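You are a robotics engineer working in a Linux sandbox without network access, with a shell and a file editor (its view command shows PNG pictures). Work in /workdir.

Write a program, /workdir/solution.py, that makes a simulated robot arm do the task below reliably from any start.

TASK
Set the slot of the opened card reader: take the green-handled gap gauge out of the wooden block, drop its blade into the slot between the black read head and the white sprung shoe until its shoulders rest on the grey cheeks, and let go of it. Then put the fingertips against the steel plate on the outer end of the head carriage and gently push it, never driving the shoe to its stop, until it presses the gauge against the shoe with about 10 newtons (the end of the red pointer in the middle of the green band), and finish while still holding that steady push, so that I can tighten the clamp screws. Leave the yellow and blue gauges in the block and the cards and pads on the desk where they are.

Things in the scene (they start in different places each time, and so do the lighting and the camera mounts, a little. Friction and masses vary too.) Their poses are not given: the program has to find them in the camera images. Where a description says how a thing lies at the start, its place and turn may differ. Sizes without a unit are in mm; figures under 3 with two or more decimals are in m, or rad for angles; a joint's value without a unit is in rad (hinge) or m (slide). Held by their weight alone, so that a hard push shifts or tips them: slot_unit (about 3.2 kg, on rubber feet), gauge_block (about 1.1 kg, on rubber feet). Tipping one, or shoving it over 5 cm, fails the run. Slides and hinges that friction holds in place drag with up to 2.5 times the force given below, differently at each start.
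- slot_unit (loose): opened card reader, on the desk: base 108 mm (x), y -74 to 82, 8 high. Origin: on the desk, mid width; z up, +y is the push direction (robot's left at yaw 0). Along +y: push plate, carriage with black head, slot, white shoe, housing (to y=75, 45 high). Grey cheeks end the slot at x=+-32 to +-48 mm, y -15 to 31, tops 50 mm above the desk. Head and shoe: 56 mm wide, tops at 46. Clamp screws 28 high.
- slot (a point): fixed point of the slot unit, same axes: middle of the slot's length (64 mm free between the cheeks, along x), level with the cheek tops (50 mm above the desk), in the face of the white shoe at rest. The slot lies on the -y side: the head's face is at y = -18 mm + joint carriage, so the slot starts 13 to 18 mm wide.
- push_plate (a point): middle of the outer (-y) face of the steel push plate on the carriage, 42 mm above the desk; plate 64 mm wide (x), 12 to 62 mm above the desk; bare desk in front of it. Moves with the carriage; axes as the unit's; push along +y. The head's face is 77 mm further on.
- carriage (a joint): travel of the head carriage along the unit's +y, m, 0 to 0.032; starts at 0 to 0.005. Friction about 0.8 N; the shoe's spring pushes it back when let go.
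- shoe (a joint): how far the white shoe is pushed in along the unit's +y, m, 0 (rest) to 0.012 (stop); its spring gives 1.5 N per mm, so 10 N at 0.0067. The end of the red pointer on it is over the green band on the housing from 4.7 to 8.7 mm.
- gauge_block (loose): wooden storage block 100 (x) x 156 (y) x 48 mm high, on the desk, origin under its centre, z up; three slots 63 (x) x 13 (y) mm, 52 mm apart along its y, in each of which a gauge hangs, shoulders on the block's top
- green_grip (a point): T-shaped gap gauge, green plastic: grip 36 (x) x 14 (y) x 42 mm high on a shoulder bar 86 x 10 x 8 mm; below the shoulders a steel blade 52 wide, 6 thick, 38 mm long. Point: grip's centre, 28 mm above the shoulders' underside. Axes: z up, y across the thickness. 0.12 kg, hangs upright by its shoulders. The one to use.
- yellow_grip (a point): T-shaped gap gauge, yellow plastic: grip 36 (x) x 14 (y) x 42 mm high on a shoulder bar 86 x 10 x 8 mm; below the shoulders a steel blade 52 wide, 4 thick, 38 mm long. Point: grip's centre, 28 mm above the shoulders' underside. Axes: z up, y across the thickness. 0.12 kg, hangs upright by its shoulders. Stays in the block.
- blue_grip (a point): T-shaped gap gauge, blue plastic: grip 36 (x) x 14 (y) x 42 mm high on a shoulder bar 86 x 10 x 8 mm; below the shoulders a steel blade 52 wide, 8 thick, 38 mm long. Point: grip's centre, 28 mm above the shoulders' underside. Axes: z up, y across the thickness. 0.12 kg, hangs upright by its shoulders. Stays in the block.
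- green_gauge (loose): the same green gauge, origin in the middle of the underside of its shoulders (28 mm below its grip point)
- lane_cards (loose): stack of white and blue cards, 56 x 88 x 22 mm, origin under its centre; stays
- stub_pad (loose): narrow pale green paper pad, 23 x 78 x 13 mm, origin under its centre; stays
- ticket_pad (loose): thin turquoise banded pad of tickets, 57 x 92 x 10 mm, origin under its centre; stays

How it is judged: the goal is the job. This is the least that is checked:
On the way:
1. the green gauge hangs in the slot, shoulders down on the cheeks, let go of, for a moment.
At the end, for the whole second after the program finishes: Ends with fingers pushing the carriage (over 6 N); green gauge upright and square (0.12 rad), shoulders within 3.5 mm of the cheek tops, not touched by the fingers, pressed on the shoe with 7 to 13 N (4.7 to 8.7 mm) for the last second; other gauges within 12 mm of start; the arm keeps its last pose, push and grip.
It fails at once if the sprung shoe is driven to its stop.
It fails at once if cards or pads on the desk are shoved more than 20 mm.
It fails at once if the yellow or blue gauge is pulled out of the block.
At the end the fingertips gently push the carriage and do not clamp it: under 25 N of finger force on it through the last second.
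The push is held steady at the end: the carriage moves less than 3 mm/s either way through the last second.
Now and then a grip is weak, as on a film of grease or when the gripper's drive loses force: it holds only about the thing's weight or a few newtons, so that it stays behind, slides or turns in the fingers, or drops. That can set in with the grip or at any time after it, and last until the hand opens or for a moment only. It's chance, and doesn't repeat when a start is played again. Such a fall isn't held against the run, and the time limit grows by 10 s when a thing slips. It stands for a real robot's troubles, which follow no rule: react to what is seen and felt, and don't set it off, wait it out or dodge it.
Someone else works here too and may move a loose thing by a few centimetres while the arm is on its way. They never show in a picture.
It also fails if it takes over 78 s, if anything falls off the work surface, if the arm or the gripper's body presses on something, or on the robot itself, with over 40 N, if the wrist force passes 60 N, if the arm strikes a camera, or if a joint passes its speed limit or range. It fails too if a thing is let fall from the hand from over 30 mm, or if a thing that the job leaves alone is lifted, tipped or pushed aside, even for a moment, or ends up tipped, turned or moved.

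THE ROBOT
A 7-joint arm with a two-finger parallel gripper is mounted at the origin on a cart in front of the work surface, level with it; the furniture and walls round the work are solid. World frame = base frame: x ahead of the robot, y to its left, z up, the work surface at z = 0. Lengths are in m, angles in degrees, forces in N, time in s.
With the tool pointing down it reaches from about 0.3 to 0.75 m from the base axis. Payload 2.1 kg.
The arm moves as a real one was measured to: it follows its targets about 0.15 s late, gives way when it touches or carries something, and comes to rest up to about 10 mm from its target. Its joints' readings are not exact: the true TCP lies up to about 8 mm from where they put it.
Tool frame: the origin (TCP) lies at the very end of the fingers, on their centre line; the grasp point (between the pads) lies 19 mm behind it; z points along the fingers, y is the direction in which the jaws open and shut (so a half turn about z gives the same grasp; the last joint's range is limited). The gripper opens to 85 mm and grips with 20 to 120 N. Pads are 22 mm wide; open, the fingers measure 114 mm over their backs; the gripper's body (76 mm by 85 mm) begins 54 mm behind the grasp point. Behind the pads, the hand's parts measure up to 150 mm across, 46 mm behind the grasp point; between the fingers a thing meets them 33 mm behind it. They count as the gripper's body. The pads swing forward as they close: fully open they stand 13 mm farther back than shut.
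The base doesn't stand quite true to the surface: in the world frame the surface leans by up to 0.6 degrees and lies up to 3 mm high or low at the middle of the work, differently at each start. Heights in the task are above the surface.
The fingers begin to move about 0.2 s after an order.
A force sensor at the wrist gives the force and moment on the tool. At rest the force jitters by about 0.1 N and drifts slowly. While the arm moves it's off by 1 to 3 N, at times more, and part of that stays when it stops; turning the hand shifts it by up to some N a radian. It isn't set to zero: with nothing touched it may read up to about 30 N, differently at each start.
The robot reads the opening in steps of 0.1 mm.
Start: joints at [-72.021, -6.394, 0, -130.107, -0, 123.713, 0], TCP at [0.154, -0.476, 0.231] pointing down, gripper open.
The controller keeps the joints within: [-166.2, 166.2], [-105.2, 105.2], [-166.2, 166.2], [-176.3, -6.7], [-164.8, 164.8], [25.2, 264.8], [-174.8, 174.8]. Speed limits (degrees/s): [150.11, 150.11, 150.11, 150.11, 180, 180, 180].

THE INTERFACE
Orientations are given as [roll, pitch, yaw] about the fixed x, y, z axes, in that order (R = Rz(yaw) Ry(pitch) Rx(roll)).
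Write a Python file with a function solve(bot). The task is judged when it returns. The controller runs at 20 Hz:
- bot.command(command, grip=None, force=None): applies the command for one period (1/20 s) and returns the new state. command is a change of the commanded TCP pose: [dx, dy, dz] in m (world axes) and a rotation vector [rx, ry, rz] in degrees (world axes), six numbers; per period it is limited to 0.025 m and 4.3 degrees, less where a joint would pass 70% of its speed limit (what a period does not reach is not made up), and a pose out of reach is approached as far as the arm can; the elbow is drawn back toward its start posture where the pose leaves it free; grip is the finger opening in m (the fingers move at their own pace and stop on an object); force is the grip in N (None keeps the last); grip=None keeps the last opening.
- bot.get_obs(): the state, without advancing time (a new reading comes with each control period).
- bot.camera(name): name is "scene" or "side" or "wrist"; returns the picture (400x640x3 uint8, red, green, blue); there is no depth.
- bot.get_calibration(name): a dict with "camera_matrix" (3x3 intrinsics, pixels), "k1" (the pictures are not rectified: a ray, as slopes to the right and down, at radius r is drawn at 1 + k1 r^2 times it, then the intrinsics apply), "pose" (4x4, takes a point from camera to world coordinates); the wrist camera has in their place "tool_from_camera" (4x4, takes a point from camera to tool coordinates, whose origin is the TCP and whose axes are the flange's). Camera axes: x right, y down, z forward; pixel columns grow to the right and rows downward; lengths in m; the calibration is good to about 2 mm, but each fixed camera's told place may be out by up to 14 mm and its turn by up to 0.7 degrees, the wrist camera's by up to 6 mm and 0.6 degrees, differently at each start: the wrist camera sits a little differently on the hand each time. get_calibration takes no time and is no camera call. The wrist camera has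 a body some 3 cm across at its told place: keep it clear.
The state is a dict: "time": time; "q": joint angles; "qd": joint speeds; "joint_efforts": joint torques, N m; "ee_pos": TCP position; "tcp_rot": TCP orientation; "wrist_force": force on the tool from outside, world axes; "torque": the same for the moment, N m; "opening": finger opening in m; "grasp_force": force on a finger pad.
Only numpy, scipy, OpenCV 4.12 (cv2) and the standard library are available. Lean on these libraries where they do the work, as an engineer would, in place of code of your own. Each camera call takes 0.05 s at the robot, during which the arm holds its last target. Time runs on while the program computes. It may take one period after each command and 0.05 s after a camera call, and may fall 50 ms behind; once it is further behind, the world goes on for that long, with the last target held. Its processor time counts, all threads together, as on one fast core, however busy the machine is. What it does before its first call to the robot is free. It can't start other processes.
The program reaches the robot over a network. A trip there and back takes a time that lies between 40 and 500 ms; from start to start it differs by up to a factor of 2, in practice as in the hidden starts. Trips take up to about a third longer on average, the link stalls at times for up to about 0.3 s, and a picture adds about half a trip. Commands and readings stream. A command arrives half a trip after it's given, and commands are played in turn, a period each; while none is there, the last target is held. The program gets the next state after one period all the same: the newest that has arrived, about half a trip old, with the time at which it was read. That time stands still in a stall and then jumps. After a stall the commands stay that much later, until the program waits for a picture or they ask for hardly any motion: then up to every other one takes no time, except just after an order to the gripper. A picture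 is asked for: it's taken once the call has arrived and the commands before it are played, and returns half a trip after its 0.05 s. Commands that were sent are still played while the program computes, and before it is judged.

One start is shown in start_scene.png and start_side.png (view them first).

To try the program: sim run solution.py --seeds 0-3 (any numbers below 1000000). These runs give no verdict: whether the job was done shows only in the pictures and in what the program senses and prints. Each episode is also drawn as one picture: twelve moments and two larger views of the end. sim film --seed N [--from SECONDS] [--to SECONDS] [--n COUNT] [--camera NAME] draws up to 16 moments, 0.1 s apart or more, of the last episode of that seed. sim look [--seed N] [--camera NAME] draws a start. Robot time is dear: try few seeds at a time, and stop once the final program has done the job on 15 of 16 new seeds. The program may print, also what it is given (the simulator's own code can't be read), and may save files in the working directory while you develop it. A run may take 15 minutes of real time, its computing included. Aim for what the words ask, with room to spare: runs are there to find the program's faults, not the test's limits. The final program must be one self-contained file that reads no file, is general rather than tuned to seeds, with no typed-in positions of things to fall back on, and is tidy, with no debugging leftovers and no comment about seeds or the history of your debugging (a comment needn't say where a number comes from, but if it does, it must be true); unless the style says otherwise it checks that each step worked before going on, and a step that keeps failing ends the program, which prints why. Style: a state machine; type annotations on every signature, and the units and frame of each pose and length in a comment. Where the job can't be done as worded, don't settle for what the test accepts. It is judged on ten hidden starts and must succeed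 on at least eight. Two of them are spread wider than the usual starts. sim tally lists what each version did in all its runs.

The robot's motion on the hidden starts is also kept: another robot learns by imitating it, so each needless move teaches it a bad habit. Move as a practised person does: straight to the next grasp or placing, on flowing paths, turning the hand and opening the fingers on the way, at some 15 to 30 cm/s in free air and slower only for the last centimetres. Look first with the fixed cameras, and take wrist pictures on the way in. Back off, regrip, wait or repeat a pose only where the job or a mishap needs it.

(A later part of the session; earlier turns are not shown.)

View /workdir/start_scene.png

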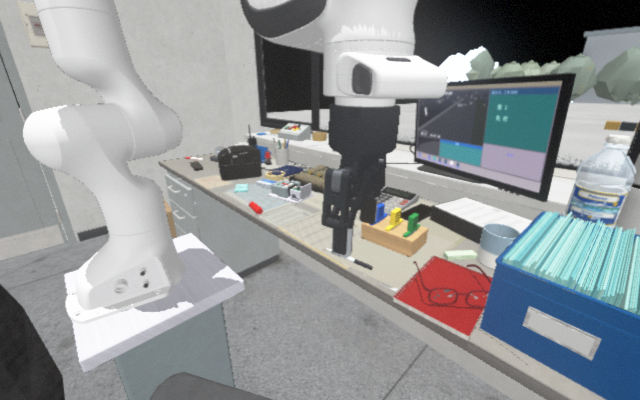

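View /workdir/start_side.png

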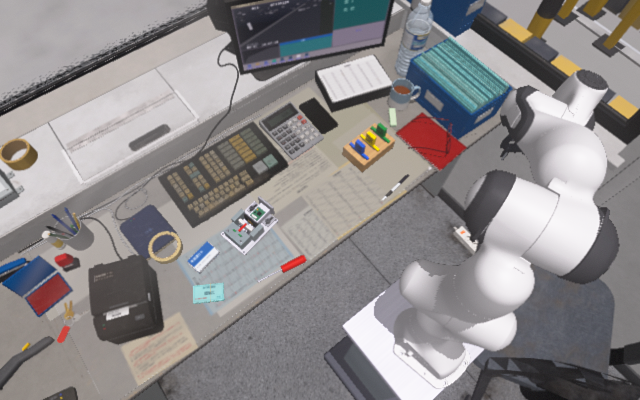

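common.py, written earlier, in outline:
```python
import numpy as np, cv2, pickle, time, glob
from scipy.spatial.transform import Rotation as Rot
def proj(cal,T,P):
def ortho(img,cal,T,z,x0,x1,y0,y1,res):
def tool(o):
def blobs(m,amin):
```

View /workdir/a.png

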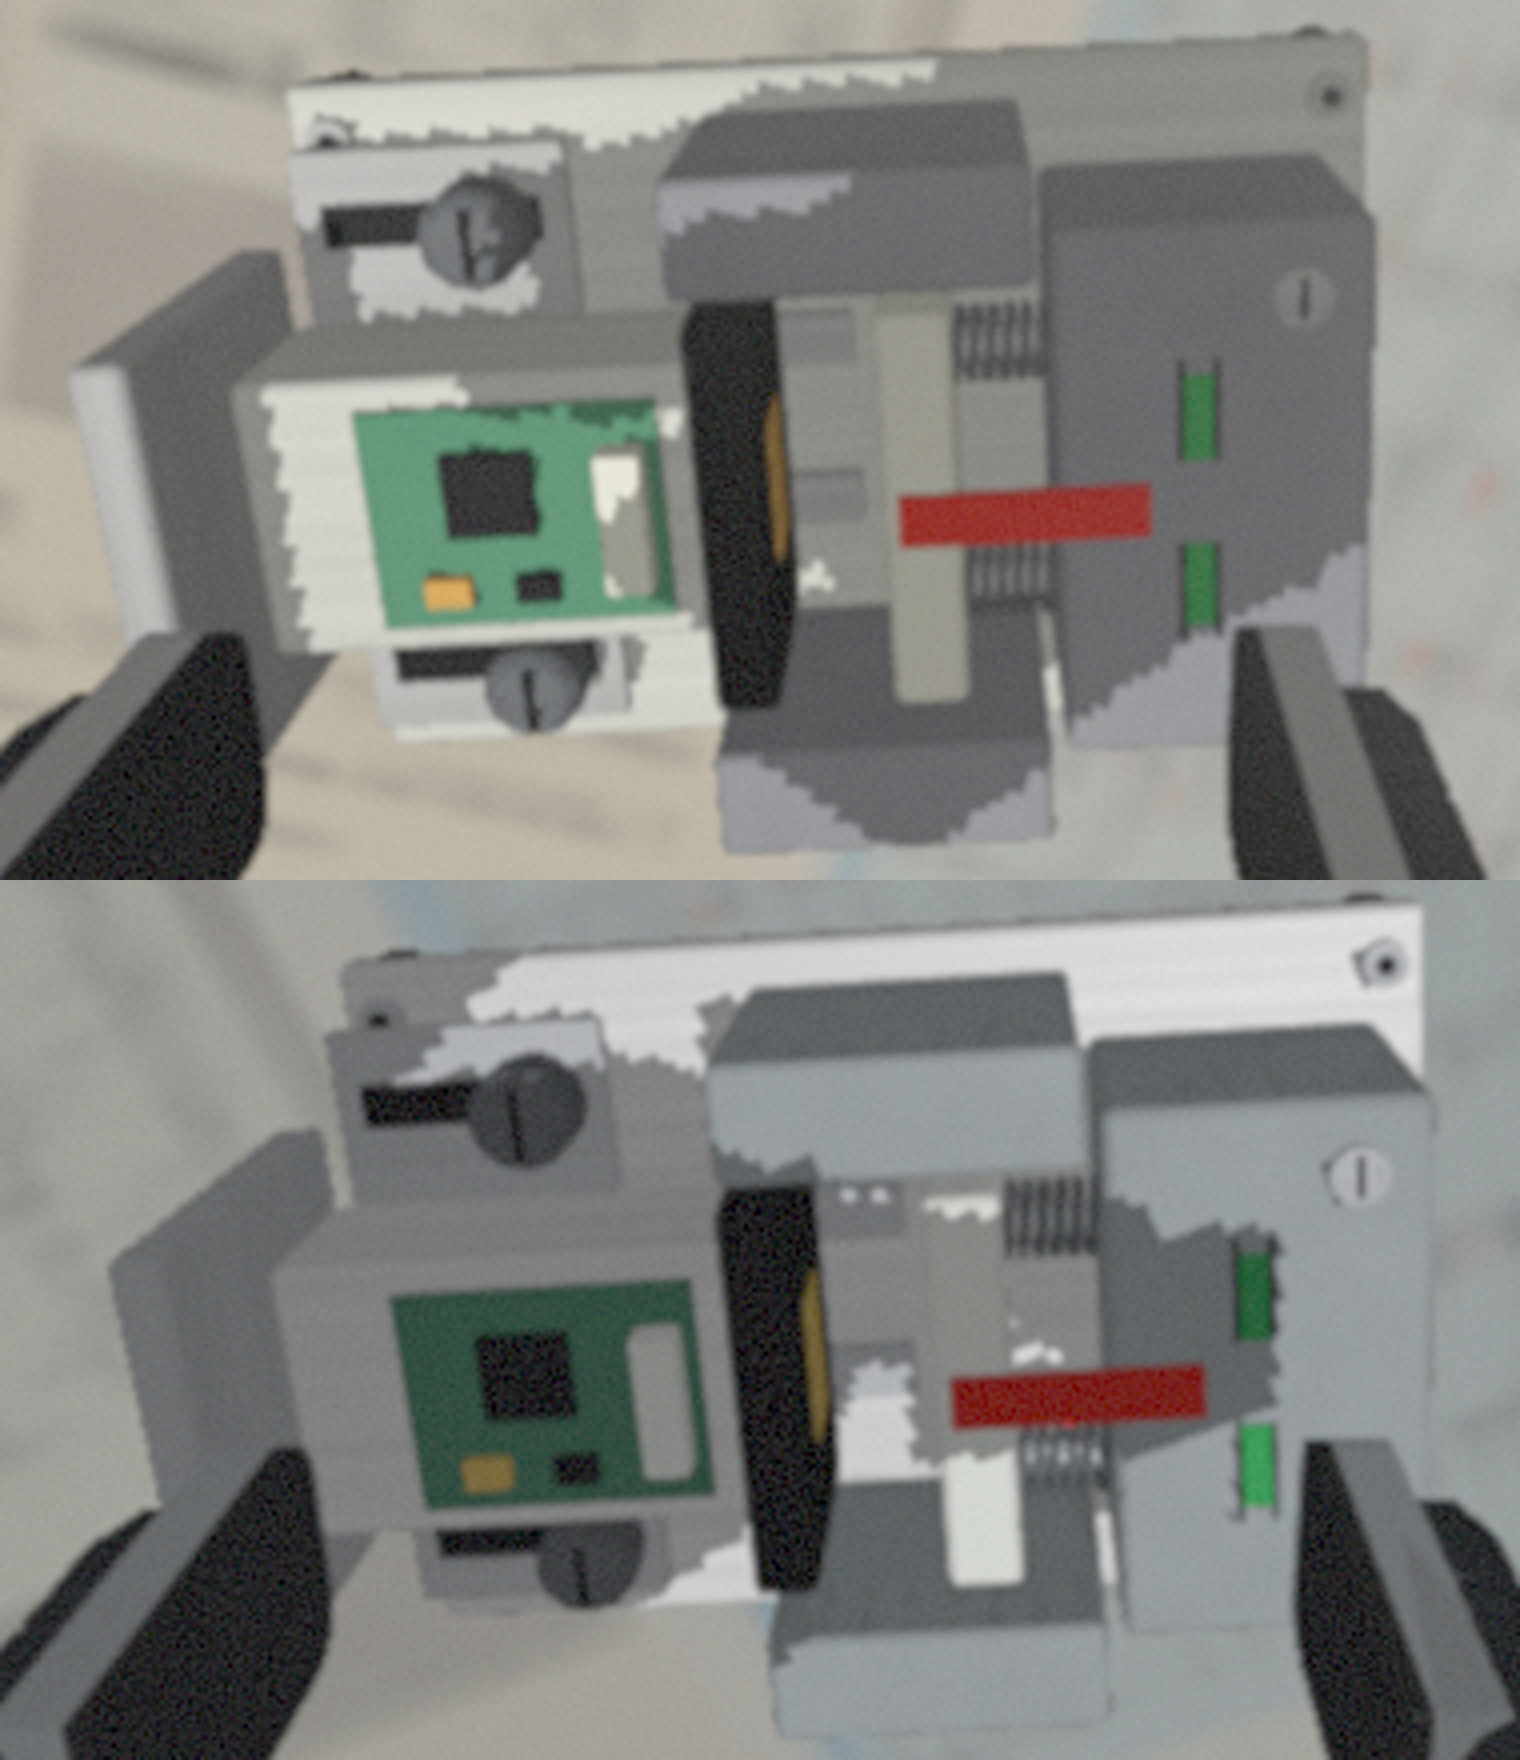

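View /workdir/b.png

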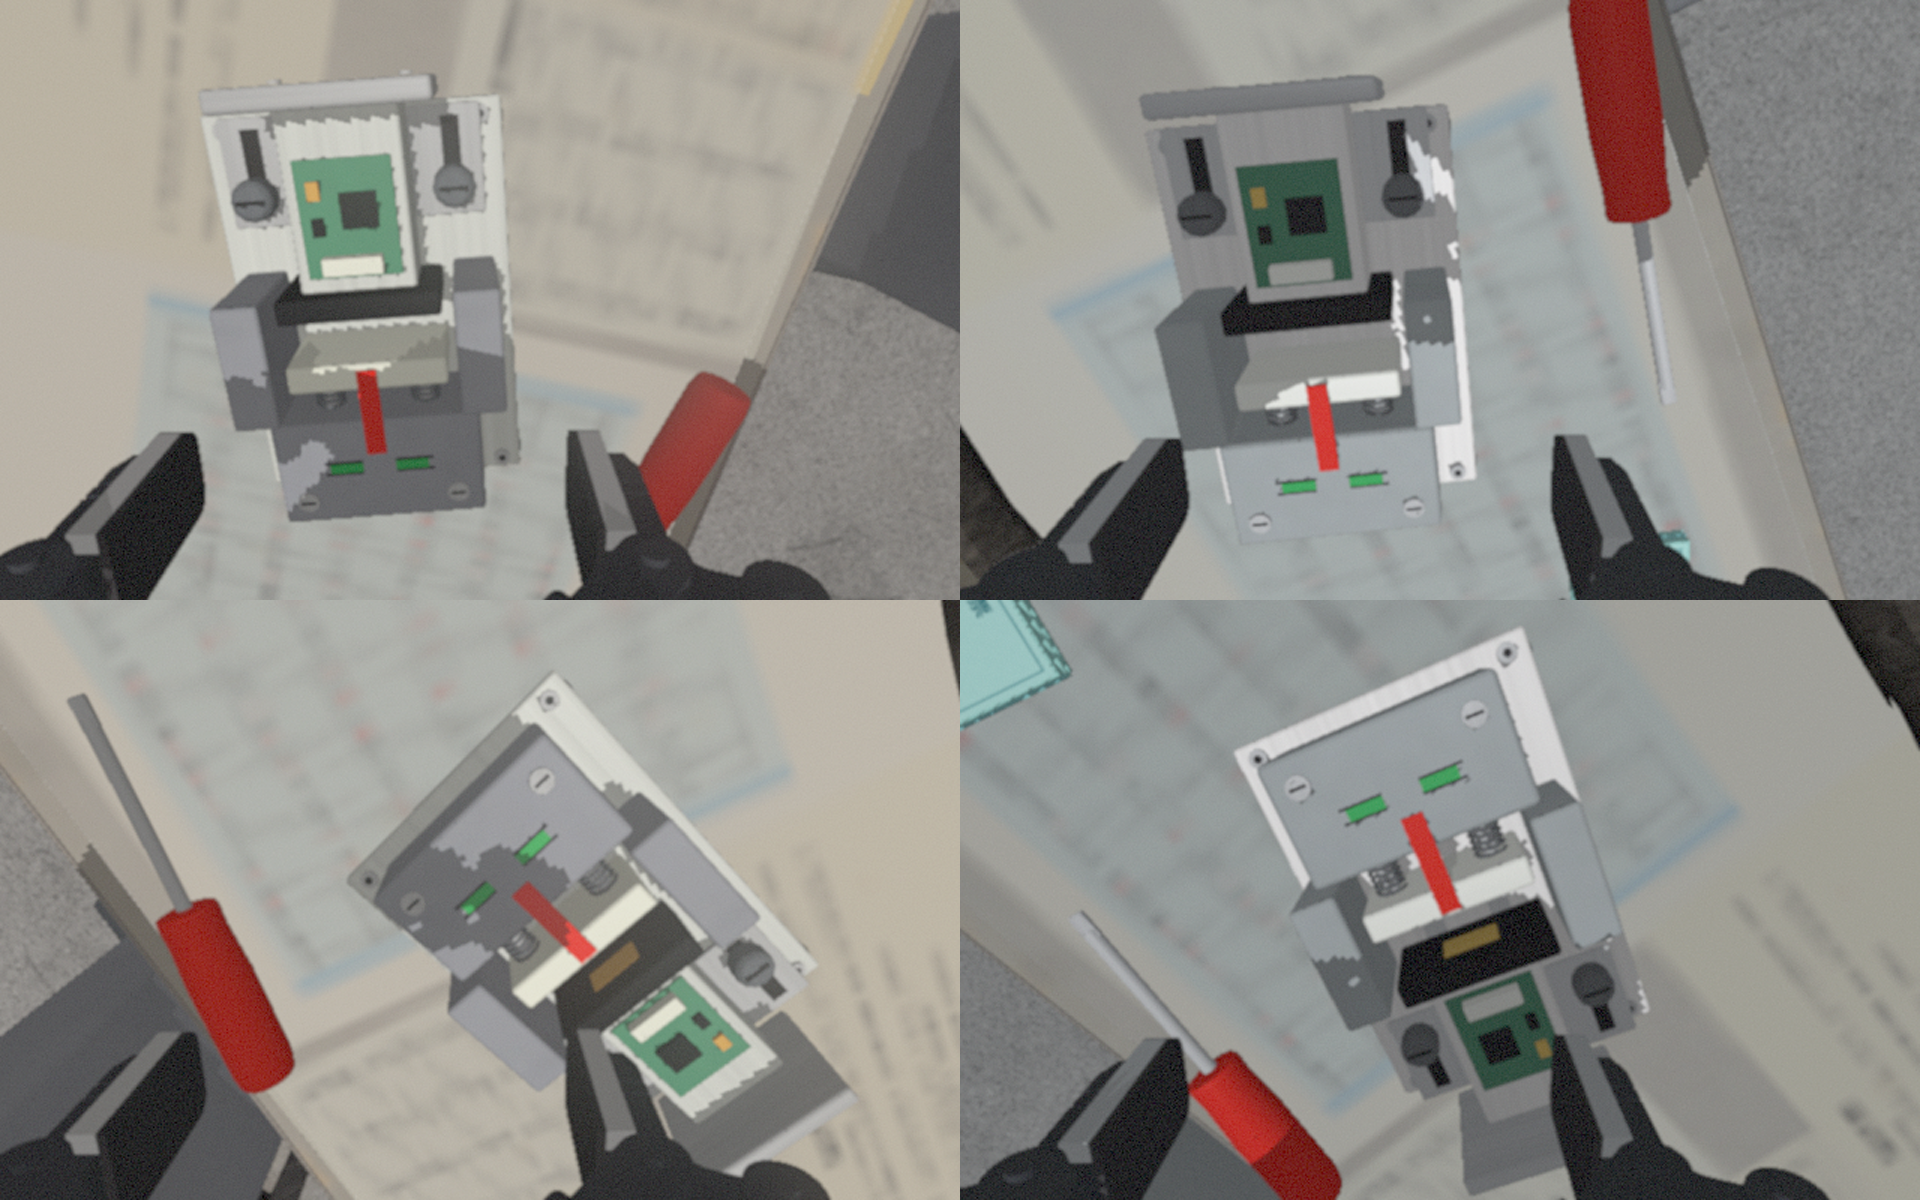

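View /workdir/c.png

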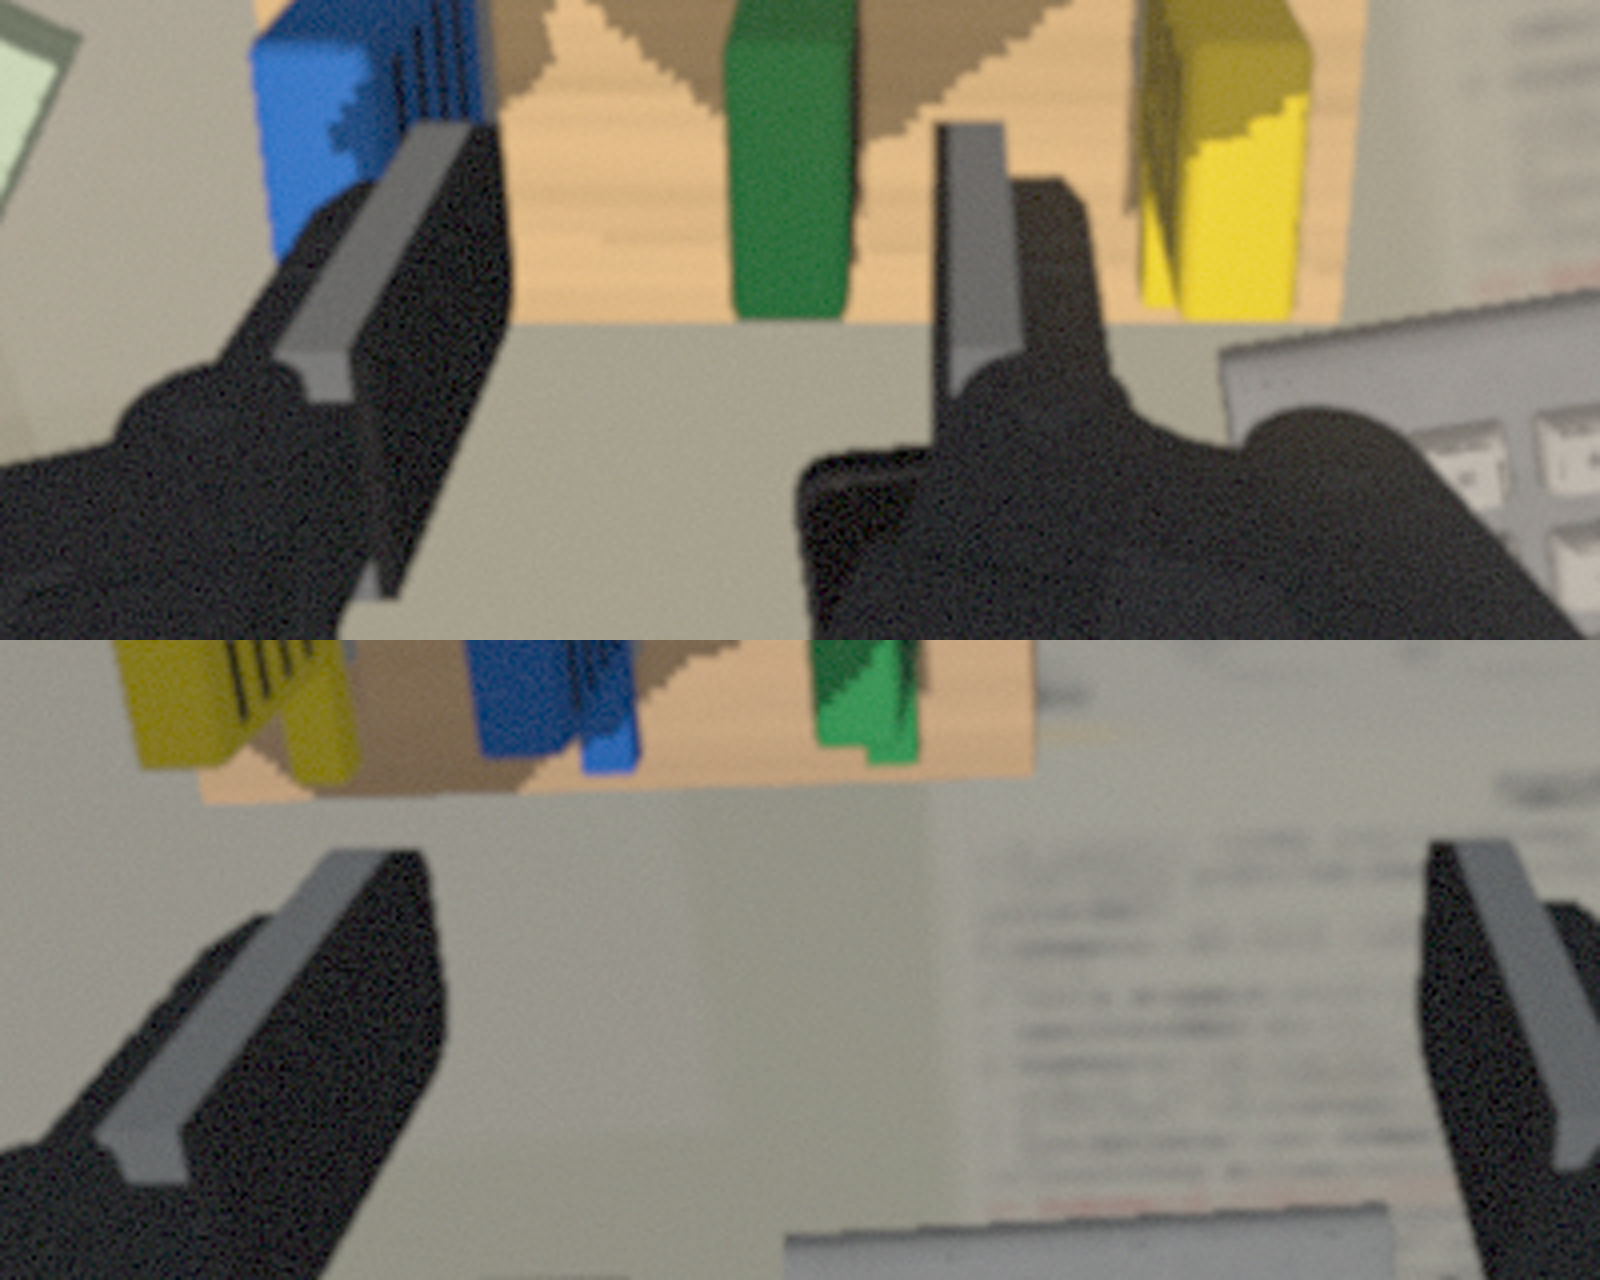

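```bash
cd /workdir; python3 -c "import matplotlib" ; cat >> common.py <<'E'
DH=[(0,.333,0),(0,0,-90),(0,.316,90),(.0825,0,90),(-.0825,.384,-90),(0,0,90),(.088,0,90)]
def fk(q):
    T=np.eye(4);ax=[];og=[]
    for (a,d,al),t in zip(DH,np.radians(q)):
        al=np.radians(al);ca,sa,c,s=np.cos(al),np.sin(al),np.cos(t),np.sin(t)
        T=T@np.array([[c,-s,0,a],[s*ca,c*ca,-sa,-sa*d],[s*sa,c*sa,ca,ca*d],[0,0,0,1]]);ax.append(T[:3,2]);og.append(T[:3,3])
    return T,np.array(ax),np.array(og)
E
python3 - <<'E'
from common import *
for f in sorted(glob.glob('d/s_*')):
    cal,pics,log=pickle.load(open(f,'rb'))
    o=log[0][2];T,_,_=fk(o['q']);print(np.linalg.inv(T)@tool(o))
    for i in list(range(0,215,3)):
        p,rv,o=log[i];T,ax,og=fk(o['q']);J=np.vstack([np.cross(ax,o['ee_pos']-og).T,ax.T])
        def err(k):
            p,rv,_=log[max(i-k,0)]
            return np.r_[p-o['ee_pos'],(Rot.from_rotvec(rv)*Rot.from_matrix(tool(o)[:3,:3]).inv()).as_rotvec()]
        e=err(4);c=[0,1,3,4,5,6]
        print(i,'%.2f'%o['time'],(e[:3]*1e3).round(1),np.degrees(np.linalg.solve(J[:,c],e)).round(2),o['qd'].round(0),(o['wrist_force']-log[0][2]['wrist_force']).round(1),round(o['opening'],3))
    break
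E
```

```bash
cd /workdir; cat > ba.py <<'E'
from common import *
from scipy.optimize import least_squares
D=[pickle.load(open(f,'rb')) for f in sorted(glob.glob('d/s_*'))]
A=lambda X,Y:((X+.5)/4-.5+70,(Y+.5)/4-.5+130)
B=lambda X,Y:((X+.5)/4-.5+70,(Y-880+.5)/4-.5+150)
C=lambda X,Y:((X%960+.5)/1.5-.5,(Y%600+.5)/1.5-.5)
K=dict(c1=(-48,-15,50),c2=(-48,31,50),c3=(-32,31,50),c4=(-32,-15,50),c5=(32,-15,50),c6=(32,31,50),c7=(48,31,50),c8=(48,-15,50),b1=(-54,-74,8),b2=(-54,82,8),b3=(54,82,8),b4=(54,-74,8))
V=[(0,'u2',A,dict(c1=(658,183),c2=(1028,168),c3=(1033,288),c4=(668,302),c5=(720,755),c6=(1048,740),c7=(1053,835),c8=(725,852),b1=(290,90),b2=(1366,35),
  p1=(900,497),p2=(1150,483),p3=(1152,534),p4=(903,548),g1=(1199,416),g2=(1200,585),k1=(355,413),k2=(655,398),k3=(678,610),k4=(388,628),h1=(1052,230),h2=(1375,214),h4=(1070,748),s1=(897,702),s2=(968,700),e1=(722,708),e2=(780,706),sc1=(468,243),sc2=(532,698),pl1=(72,368),pl2=(122,366))),
 (1,'u2',B,dict(c1=(708,1065),c2=(1078,1045),c3=(1085,1168),c5=(772,1638),c6=(1103,1622),c7=(1108,1718),c8=(778,1735),b1=(342,962),b2=(1421,904),
  p1=(951,1380),p2=(1203,1364),p3=(1206,1414),p4=(954,1430),g1=(1255,1297),g2=(1258,1465),k1=(391,1297),k2=(690,1279),k3=(714,1494),k4=(427,1509),h1=(1102,1108),h2=(1432,1092),h4=(1126,1630),s1=(952,1587),s2=(1023,1584),e1=(760,1590),e2=(818,1588),sc1=(517,1125),sc2=(582,1575))),
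 (0,'u3',C,dict(c1=(501,288),c2=(507,410),c4=(454,292),c3=(462,414),c8=(211,311),c5=(257,306),c7=(233,431),b1=(499,95),b2=(520,462),p1=(376,370),p4=(357,371),p2=(386,452),p3=(368,454),g1=(413,463),g2=(346,468),k1=(390,154),k4=(290,160),k2=(405,272),k3=(308,279),h2=(485,506),h3=(290,520),s1=(288,375),s2=(290,393),e2=(277,325),sc1=(454,188),sc2=(251,202),pl1=(434,75),pl2=(435,93))),
 (1,'u3',C,dict(c2=(1460,424),c3=(1416,427),c8=(1157,327),c7=(1186,449),b1=(1447,105),b2=(1475,479),p1=(1327,385),p4=(1307,386),p2=(1339,469),p3=(1320,471),g1=(1367,479),g2=(1299,486),k1=(1337,159),k4=(1236,167),k2=(1352,279),k3=(1257,287),h2=(1440,525),h3=(1242,543),s1=(1236,392),s2=(1239,410),e2=(1226,335),sc1=(1402,198),sc2=(1197,217))),
 (0,'u4',C,dict(b3=(555,672),b2=(348,879),b4=(817,968),g1=(477,898),g2=(534,846),p2=(513,895),p3=(526,883),p1=(584,962),p4=(596,950),k3=(682,976),k4=(750,1045),k1=(684,1095),c1=(541,1090),c2=(449,1009),c7=(664,817),c8=(760,917),h3=(535,726),h2=(375,889),h4=(632,831),sc2=(756,968))),
 (1,'u4',C,dict(b3=(1523,627),b2=(1234,750),g1=(1365,808),g2=(1441,778),p2=(1402,820),p3=(1421,813),p1=(1443,915),p4=(1461,908),k2=(1447,1003),k3=(1530,972),k1=(1483,1090),c1=(1353,1030),c2=(1292,910),c7=(1578,804),c8=(1619,935),h3=(1497,668),h2=(1259,764),h4=(1538,799),sc2=(1593,986),sc1=(1420,1047)))]
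names=sorted({n for v in V for n in v[3] if n not in K})
X0=[]
for k,t,f,d in V:
    cal=D[k][0]['wrist'];n=[a for a in d if a in K]
    if len(n)<6: X0.append(None);continue
    ok,r,tt=cv2.solvePnP(np.array([K[a] for a in n],float),np.array([f(*d[a]) for a in n]),cal['camera_matrix'],np.array([cal['k1'],0,0,0]),flags=cv2.SOLVEPNP_SQPNP);X0.append(np.r_[r.ravel(),tt.ravel()])
def res(x):
    P=dict(K);P.update(zip(names,x[37:].reshape(-1,3)));R=[]
    for i,(k,t,f,d) in enumerate(V):
        cal=D[k][0]['wrist'];c=x[6*i:6*i+6]
        Q=np.array([np.array(P[a],float)+([0,x[36],0] if k and (a[0] in 'ke' or a[:2]=='pl') else 0) for a in d])
        R.append((cv2.projectPoints(Q,c[:3],c[3:],cal['camera_matrix'],np.array([cal['k1'],0,0,0]))[0][:,0]-np.array([f(*d[a]) for a in d])).ravel())
    return np.concatenate(R)
r=least_squares(res,np.r_[np.concatenate(X0),0,np.tile([0,0,45.],len(names))],loss='soft_l1')
print(np.abs(r.fun).mean(),r.x[36])
for n,p in zip(names,r.x[37:].reshape(-1,3)):print(n,p.round(1))
for i,(k,t,f,d) in enumerate(V):
    c=r.x[6*i:6*i+6];T=np.eye(4);T[:3,:3]=Rot.from_rotvec(c[:3]).as_matrix();T[:3,3]=c[3:]/1e3
    p=[p for p in D[k][1] if p[1]==t][0];W=tool(p[3])@D[k][0]['wrist']['tool_from_camera']@T
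    print(k,t,W[:3,3],Rot.from_matrix(W[:3,:3]).as_euler('xyz',degrees=True))
E
python3 ba.py
```

```text
[[ 1.      0.     -0.      0.    ]
 [-0.      1.     -0.     -0.    ]
 [ 0.      0.      1.      0.2804]
 [ 0.      0.      0.      1.    ]]
0 0.26 [0.1 0.  0. ] [ 0.01 -0.   -0.    0.    0.   -0.  ] [ 0.  0.  0. -0.  0. -0.  0.] [0. 0. 0.] 0.085
3 0.41 [ 0.  0. -0.] [ 0. -0. -0.  0.  0. -0.] [ 0. -0.  0. -0.  0. -0.  0.] [ 0.1 -0.1  0.1] 0.085
6 0.56 [ 0.5  0.3 -0.1] [ 0.07 -0.02 -0.03  0.    0.01 -0.02] [ 0. -0.  1.  0.  0. -0.  0.] [-0.2 -0.   0.3] 0.085
9 0.71 [ 0.5  0.7 -0.1] [ 0.06 -0.11 -0.15  0.05  0.09 -0.17] [ 4. -0.  4. -1. -0. -0. -0.] [-0.7 -0.3 -0.6] 0.085
12 0.86 [-1.1  0.3  0.4] [-0.17 -0.3  -0.33  0.18  0.26 -0.53] [ 8. -0.  8. -2. -0. -0.  0.] [-1.  -0.3 -0.5] 0.085
15 1.01 [-2.7 -0.7  0.8] [-0.45 -0.48 -0.52  0.38  0.52 -1.1 ] [13. -0. 11. -2.  0. -0.  0.] [-0.9 -0.7  0.6] 0.085
18 1.16 [-3.5 -2.5  0.2] [-0.73 -0.41 -0.58  0.64  0.86 -1.83] [17.  0. 14. -1.  0. -0. -1.] [-1.2 -1.  -1.3] 0.085
21 1.31 [-2.7 -6.1 -1.5] [-0.97  0.14 -0.26  0.86  1.2  -2.39] [20.  2. 16.  0.  0.  2. -4.] [-0.5  0.3  1.5] 0.085
24 1.46 [-0.8 -9.7 -1.8] [-1.14  0.9   0.6   0.91  0.89 -2.73] [22.  9. 16.  6.  0.  5. -6.] [ 0.9  1.6 -0.9] 0.085
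27 1.61 [ -0.  -11.4  -2.5] [-1.16  1.37  1.13  0.56  0.47 -2.78] [23. 17. 15. 17. -0.  3. -8.] [-0.6  2.9 -1.1] 0.085
30 1.88 [-35.2 -30.5  -0.2] [-4.7  -1.53 -1.84 -0.04  0.16 -1.46] [17. 23.  8. 23. -4. -0. -4.] [3.3 3.4 1.8] 0.085
33 2.02 [ -7.2 -12.8   0.9] [-1.26  0.3   0.55 -0.76 -0.43 -1.35] [  6.  14.   1.  15.  -4.  -0. -16.] [-1.3 -0.3 -0.7] 0.085
36 2.17 [ 3.9 -5.  -2.4] [ 0.19  1.77  2.11 -1.44 -1.27 -0.88] [21. 22.  8. 27. -8. -0. -4.] [ 1.5  1.6 -0. ] 0.085
39 2.33 [ -1.6 -11.   -2.9] [-0.55  1.99  2.62 -1.44 -2.35 -1.58] [ 21.  25.   3.  28. -10.  -1.  -5.] [2.  2.4 0.9] 0.085
42 2.59 [-10.  -10.2   2.3] [-0.92  0.09  0.85 -0.79 -2.19 -0.88] [ 1.  9. -0. 11. -2. -5. -8.] [ 0.8  1.8 -0.3] 0.085
45 2.74 [ 0.3 -2.6  0.3] [ 0.31  1.21  2.12 -1.35 -2.34 -0.49] [ 8.  8. -0. 13. -1. -5. -5.] [-0.1  0.4  1.1] 0.085
48 2.89 [-0.5 -5.4 -1. ] [ 0.08  1.38  2.17 -1.46 -2.23 -0.6 ] [10.  6. -4.  9. -1. -3. -2.] [0.8 2.1 0.4] 0.085
51 3.04 [-1.  -5.   0.2] [ 0.01  1.07  1.88 -1.2  -2.06 -0.58] [ 6.  3. -7.  4. -0. -1. -3.] [ 0.8  1.4 -0.1] 0.085
54 3.19 [-0.2 -1.7  0.6] [ 0.19  0.86  1.63 -0.82 -1.9  -0.43] [ 4. -0. -6.  1. -0. -1. -2.] [ 0.7  1.2 -0.3] 0.085
57 3.34 [-0.1 -0.5  0.5] [ 0.18  0.8   1.51 -0.49 -1.81 -0.48] [ 5. -0. -5.  1.  0. -0. -1.] [ 0.5  1.5 -0. ] 0.085
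60 3.49 [-0.2 -0.4  0.8] [ 0.09  0.74  1.46 -0.17 -1.78 -0.63] [ 5. -0. -5.  0.  0. -0. -0.] [ 0.7  1.5 -0. ] 0.085
63 3.75 [0.1 1.  1.1] [ 0.07  0.65  1.37  0.31 -1.75 -0.79] [ 2. -0. -3.  0.  0.  0. -0.] [ 0.9  1.6 -0.1] 0.085
66 3.90 [0.2 1.4 1.1] [ 0.06  0.63  1.35  0.46 -1.73 -0.85] [ 3.  0. -3.  0. -0.  0. -0.] [ 0.5  1.7 -0.1] 0.085
69 4.05 [ 0.9  1.8 -0.5] [ 0.04  0.66  1.09  0.62 -1.22 -0.89] [ 4.  3. -4. -0.  0.  0. -0.] [0.7 1.9 0.9] 0.065
72 4.20 [ 4.1  0.4 -1.2] [-0.02  0.48  0.46  0.65  0.32 -0.88] [ 4.  9. -5. -2. -0.  1.  0.] [0.5 1.1 0.8] 0.043
75 4.35 [ 6.3 -0.8  0.3] [-0.04  0.16  0.02  0.58  1.31 -0.84] [ 4. 11. -5. -5.  0. 14.  0.] [1.2 1.2 0.7] 0.04
78 4.50 [ 6. -1.  2.] [-0.04 -0.12 -0.17  0.53  1.4  -0.8 ] [ 4.  9. -4. -4. -0. 13. -0.] [0.7 1.8 0. ] 0.04
81 4.65 [ 5.3 -0.5  2. ] [-0.03 -0.23 -0.32  0.57  1.41 -0.81] [ 3.  4. -4. -1. -0.  6. -0.] [ 1.1  1.  -0.4] 0.04
84 4.80 [4.6 0.2 0.5] [-0.05 -0.15 -0.43  0.72  1.46 -0.88] [ 3.  0. -3. -0.  1.  2. -1.] [0.7 1.5 0.6] 0.04
87 4.95 [4.3 0.3 0.5] [-0.07 -0.17 -0.43  0.77  1.38 -0.91] [ 3.  0. -3. -0.  1.  0. -1.] [0.6 1.4 0.3] 0.04
90 5.10 [4.2 0.3 0.7] [-0.07 -0.18 -0.43  0.78  1.35 -0.91] [ 2. -0. -3.  0.  1.  0. -1.] [0.6 1.6 0.1] 0.04
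93 5.25 [4.2 0.4 0.8] [-0.06 -0.2  -0.44  0.78  1.33 -0.91] [ 2.  0. -3.  0.  1.  0. -1.] [0.6 1.5 0.1] 0.04
96 5.52 [4.1 0.3 1. ] [-0.07 -0.23 -0.44  0.8   1.31 -0.93] [ 1.  0. -1. -0.  1.  0. -0.] [0.7 1.4 0.3] 0.04
99 5.67 [3.8 0.2 1.3] [-0.08 -0.29 -0.5   0.78  1.32 -0.91] [ 2. -0. -1.  0.  1.  0. -1.] [0.5 1.1 0.3] 0.047
102 5.82 [0.8 0.9 2.5] [-0.13 -0.89 -1.28  0.72  1.52 -0.85] [ 5. -1. -0. -2.  1.  0. -0.] [ 0.3  0.6 -0.3] 0.069
105 5.97 [-2.8  0.9  5.2] [-0.26 -1.87 -2.41  0.7   2.01 -0.68] [ 12. -10.   0. -13.   2.   1.  -0.] [-0.1  0.1 -0.8] 0.085
108 6.12 [-5.5 -0.4  5.5] [-0.44 -2.4  -3.2   0.65  2.54 -0.25] [ 15. -21.   5. -24.   2.   2.  -0.] [ 1.2  1.3 -0.2] 0.085
111 6.27 [-7.2 -3.6  4. ] [-0.72 -2.51 -3.53  0.51  2.96  0.09] [ 18. -27.  10. -30.   1.   2.   8.] [1.  0.9 1. ] 0.085
114 6.53 [  1.9 -48.1  -5.2] [-4.86  0.51 -0.61 -0.15  3.09 -1.24] [ 19. -24.   9. -24.  -0.   2.  13.] [0.7 5.4 0.3] 0.085
117 6.68 [  1.  -14.2  -1.8] [-1.7  -0.55 -1.42  0.68  2.55 -0.48] [  5. -12.   3. -12.   2.   1.   0.] [-0.4 -1.1  0.2] 0.085
120 6.83 [-3.2  1.4  3.7] [ 0.01 -1.92 -2.25  0.62  1.99  0.54] [ 23. -13.  16. -10.   5.   0.  15.] [ 0.4  0.4 -2.7] 0.085
123 6.98 [-5.9 -9.7  3.5] [-1.09 -2.   -2.16  0.68  1.18 -0.25] [ 26. -15.  13.  -9.   1.  -0.  18.] [ 0.3  3.2 -0.1] 0.085
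126 7.25 [ -1.6 -16.5  -1.1] [-1.99 -0.59 -0.89  0.96  0.32 -0.79] [-0. -3. -1. -3.  0.  0.  0.] [0.  2.  0.2] 0.085
129 7.40 [-5.2  4.1  3.6] [ 0.31 -1.01 -0.61  0.96 -0.4   0.47] [12. -0.  1.  0.  2. -0.  2.] [ 0.4  0.1 -0.1] 0.085
132 7.55 [-4.8  0.3  5.3] [-0.05 -1.08 -0.39  0.92 -0.83  0.38] [12. -2.  0. -0.  0. -0.  6.] [-0.1  2.4  0. ] 0.085
135 7.70 [-4.8 -1.5  4.2] [-0.26 -0.9  -0.28  0.94 -0.99  0.28] [ 2. -1. -1. -0.  0.  0. -0.] [0.2 2.5 0.2] 0.085
138 7.85 [-5.6  1.4  4. ] [ 0.06 -0.86 -0.27  0.94 -1.01  0.3 ] [ 3.  0. -5. -0. -0. -0. -0.] [0.1 2.1 0.1] 0.085
141 8.00 [-5.8  2.6  4. ] [ 0.19 -0.87 -0.27  0.94 -1.    0.3 ] [ 5. -0. -5. -0.  0.  0.  0.] [0.4 1.9 0.3] 0.085
144 8.15 [-5.6  1.9  4.1] [ 0.1  -0.87 -0.27  0.95 -1.    0.3 ] [ 5. -0. -5. -0.  0.  0. -0.] [0.5 2.  0.2] 0.085
147 8.42 [-5.6  2.   4.1] [ 0.11 -0.87 -0.27  0.95 -1.    0.29] [ 2. -0. -2.  0. -0. -0. -0.] [0.4 2.  0.2] 0.085
150 8.57 [-5.6  2.   4. ] [ 0.11 -0.86 -0.28  0.95 -0.99  0.3 ] [ 3. -0. -3. -0. -0. -0. -0.] [0.4 2.  0.1] 0.085
153 8.72 [-2.9  2.6  1.6] [ 0.11 -0.45 -0.26  0.83 -0.26  0.38] [ 4.  0. -4. -6. -0. -0.  0.] [0.7 2.  0.5] 0.085
156 8.87 [ 4.5  3.8 -2. ] [ 0.12  0.38 -0.09  0.47  1.4   0.65] [  4.   8.  -4. -10.   0.  14.   0.] [-0.1  1.5  0.9] 0.085
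159 9.02 [ 7.   3.1 -1.5] [ 0.15  0.53  0.1  -0.1   1.68  1.04] [ 4. 18. -4. -9. -0. 25.  0.] [-0.   1.5 -0.4] 0.085
162 9.17 [7.3 1.9 1.3] [ 0.2   0.14  0.05 -0.74  1.52  1.42] [ 4. 18. -4. -4. -0. 21.  0.] [ 0.3  2.  -0.6] 0.085
165 9.32 [5.9 0.7 2.3] [ 0.21 -0.2  -0.22 -1.15  1.45  1.65] [ 4.  9. -4.  0. -0. 10.  0.] [ 0.5  2.  -1. ] 0.085
168 9.47 [4.7 0.2 1.3] [ 0.19 -0.2  -0.36 -1.21  1.45  1.67] [ 3. -0. -3.  0. -0.  1.  0.] [ 0.2  2.  -0.1] 0.085
171 9.62 [4.1 0.  1.1] [ 0.16 -0.2  -0.37 -1.12  1.33  1.59] [ 3. -0. -3. -0. -0.  0. -0.] [0.4 2.  0.3] 0.085
174 9.77 [4.  0.2 1.2] [ 0.16 -0.2  -0.37 -1.02  1.31  1.52] [ 3. -0. -3.  0.  0.  0.  0.] [0.5 2.  0.3] 0.085
177 9.92 [3.9 0.5 1.3] [ 0.16 -0.21 -0.37 -0.92  1.3   1.45] [ 3. -0. -3. -0. -0.  0. -0.] [0.3 2.  0.1] 0.085
180 10.18 [3.8 0.6 1.3] [ 0.15 -0.22 -0.37 -0.79  1.28  1.36] [ 1. -0. -1. -0. -0.  0. -0.] [0.4 2.1 0.2] 0.085
183 10.33 [3.8 0.7 1.4] [ 0.15 -0.23 -0.36 -0.74  1.28  1.22] [ 2.  0. -2.  0. -0.  0.  0.] [0.4 1.9 0.1] 0.085
186 10.48 [3.9 0.1 1.4] [ 0.07 -0.23 -0.36 -0.71  1.27  0.2 ] [  2.   0.  -1.   0.  -0.   0. -10.] [0.7 1.9 0.2] 0.085
189 10.63 [ 4.  -0.4  1.4] [ 0.02 -0.23 -0.36 -0.71  1.26 -0.6 ] [  0.  -0.   0.  -0.   0.   0. -30.] [ 0.6  1.9 -0.4] 0.085
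192 10.78 [ 4.  -0.3  1.4] [ 0.03 -0.23 -0.35 -0.72  1.25 -1.29] [ -0.  -0.   0.   0.   0.   0. -49.] [ 0.3  3.1 -0.2] 0.085
195 10.93 [ 3.9 -0.4  1.4] [ 0.03 -0.23 -0.35 -0.73  1.23 -1.99] [  0.  -0.   0.   0.  -0.   0. -65.] [0.3 2.6 0.7] 0.085
198 11.08 [ 3.9 -0.3  1.4] [ 0.04 -0.23 -0.35 -0.74  1.22 -2.62] [ -0.  -0.  -0.  -0.   0.   0. -77.] [-1.1  2.2  1.1] 0.085
201 11.23 [ 3.9 -0.4  1.4] [ 0.03 -0.22 -0.35 -0.75  1.22 -3.1 ] [  0.  -0.  -0.  -0.   0.  -0. -82.] [-0.4  3.1  0.4] 0.085
204 11.38 [ 4.  -0.6  1.4] [ 0.01 -0.22 -0.34 -0.77  1.22 -3.35] [ -1.  -0.   1.   0.   0.  -0. -80.] [-0.8  2.5  0.5] 0.085
207 11.53 [ 4.  -1.   1.3] [-0.02 -0.21 -0.35 -0.84  1.21 -3.3 ] [ -2.   0.   2.  -0.   0.   0. -71.] [-1.1  1.9  0.1] 0.085
210 11.68 [ 4.  -1.   1.3] [ 0.   -0.21 -0.34 -0.89  1.21 -2.98] [ -1.  -0.   1.   0.  -0.   0. -56.] [-1.8  2.  -0.1] 0.085
213 11.83 [ 4.  -0.9  1.3] [ 0.01 -0.21 -0.34 -0.91  1.22 -2.47] [  0.  -0.  -0.  -0.   0.   0. -38.] [-1.5  2.4  0.8] 0.085
Traceback (most recent call last):
  File "<string>", line 1, in <module>
    import matplotlib
ModuleNotFoundError: No module named 'matplotlib'
```

```text
0.5287516901653566 -2.0741804101795105
e1 [ 30.  -14.6  42.6]
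e2 [28.1 -6.1 45.7]
g1 [-12.4  52.2  46.6]
g2 [12.4 52.2 46.3]
h1 [-37.   33.8  41.2]
h2 [-37.3  76.2  42.7]
h3 [38.4 76.7 41.9]
h4 [37.4 34.  45.3]
k1 [-15.8 -59.8  40.8]
k2 [-16.  -20.   40.8]
k3 [ 16.1 -20.1  40.7]
k4 [ 16.1 -59.9  40.2]
p1 [-3.4 12.1 48.7]
p2 [-3.4 45.3 48.1]
p3 [ 3.1 45.3 49. ]
p4 [ 3.2 12.1 49. ]
pl1 [-32.2 -82.6  63.1]
pl2 [-31.8 -77.7  61.4]
s1 [26.2 10.6 50.3]
s2 [28.4 19.8 46.1]
sc1 [-34.9 -45.6  27.3]
sc2 [ 35.8 -45.3  27. ]
0 u2 [0.5311 0.1165 0.0027] [-0.6977 -0.529  17.5442]
1 u2 [0.5208 0.1848 0.008 ] [ -0.3445  -1.1776 -19.967 ]
0 u3 [0.528  0.1236 0.0042] [-0.3111 -0.859  17.3128]
1 u3 [0.5158 0.1917 0.0082] [  0.7211  -1.1211 -19.8581]
0 u4 [0.5217 0.112  0.0005] [-0.9662 -0.2212 16.5563]
1 u4 [0.5134 0.1797 0.0053] [  1.262   -0.3361 -20.5303]
```

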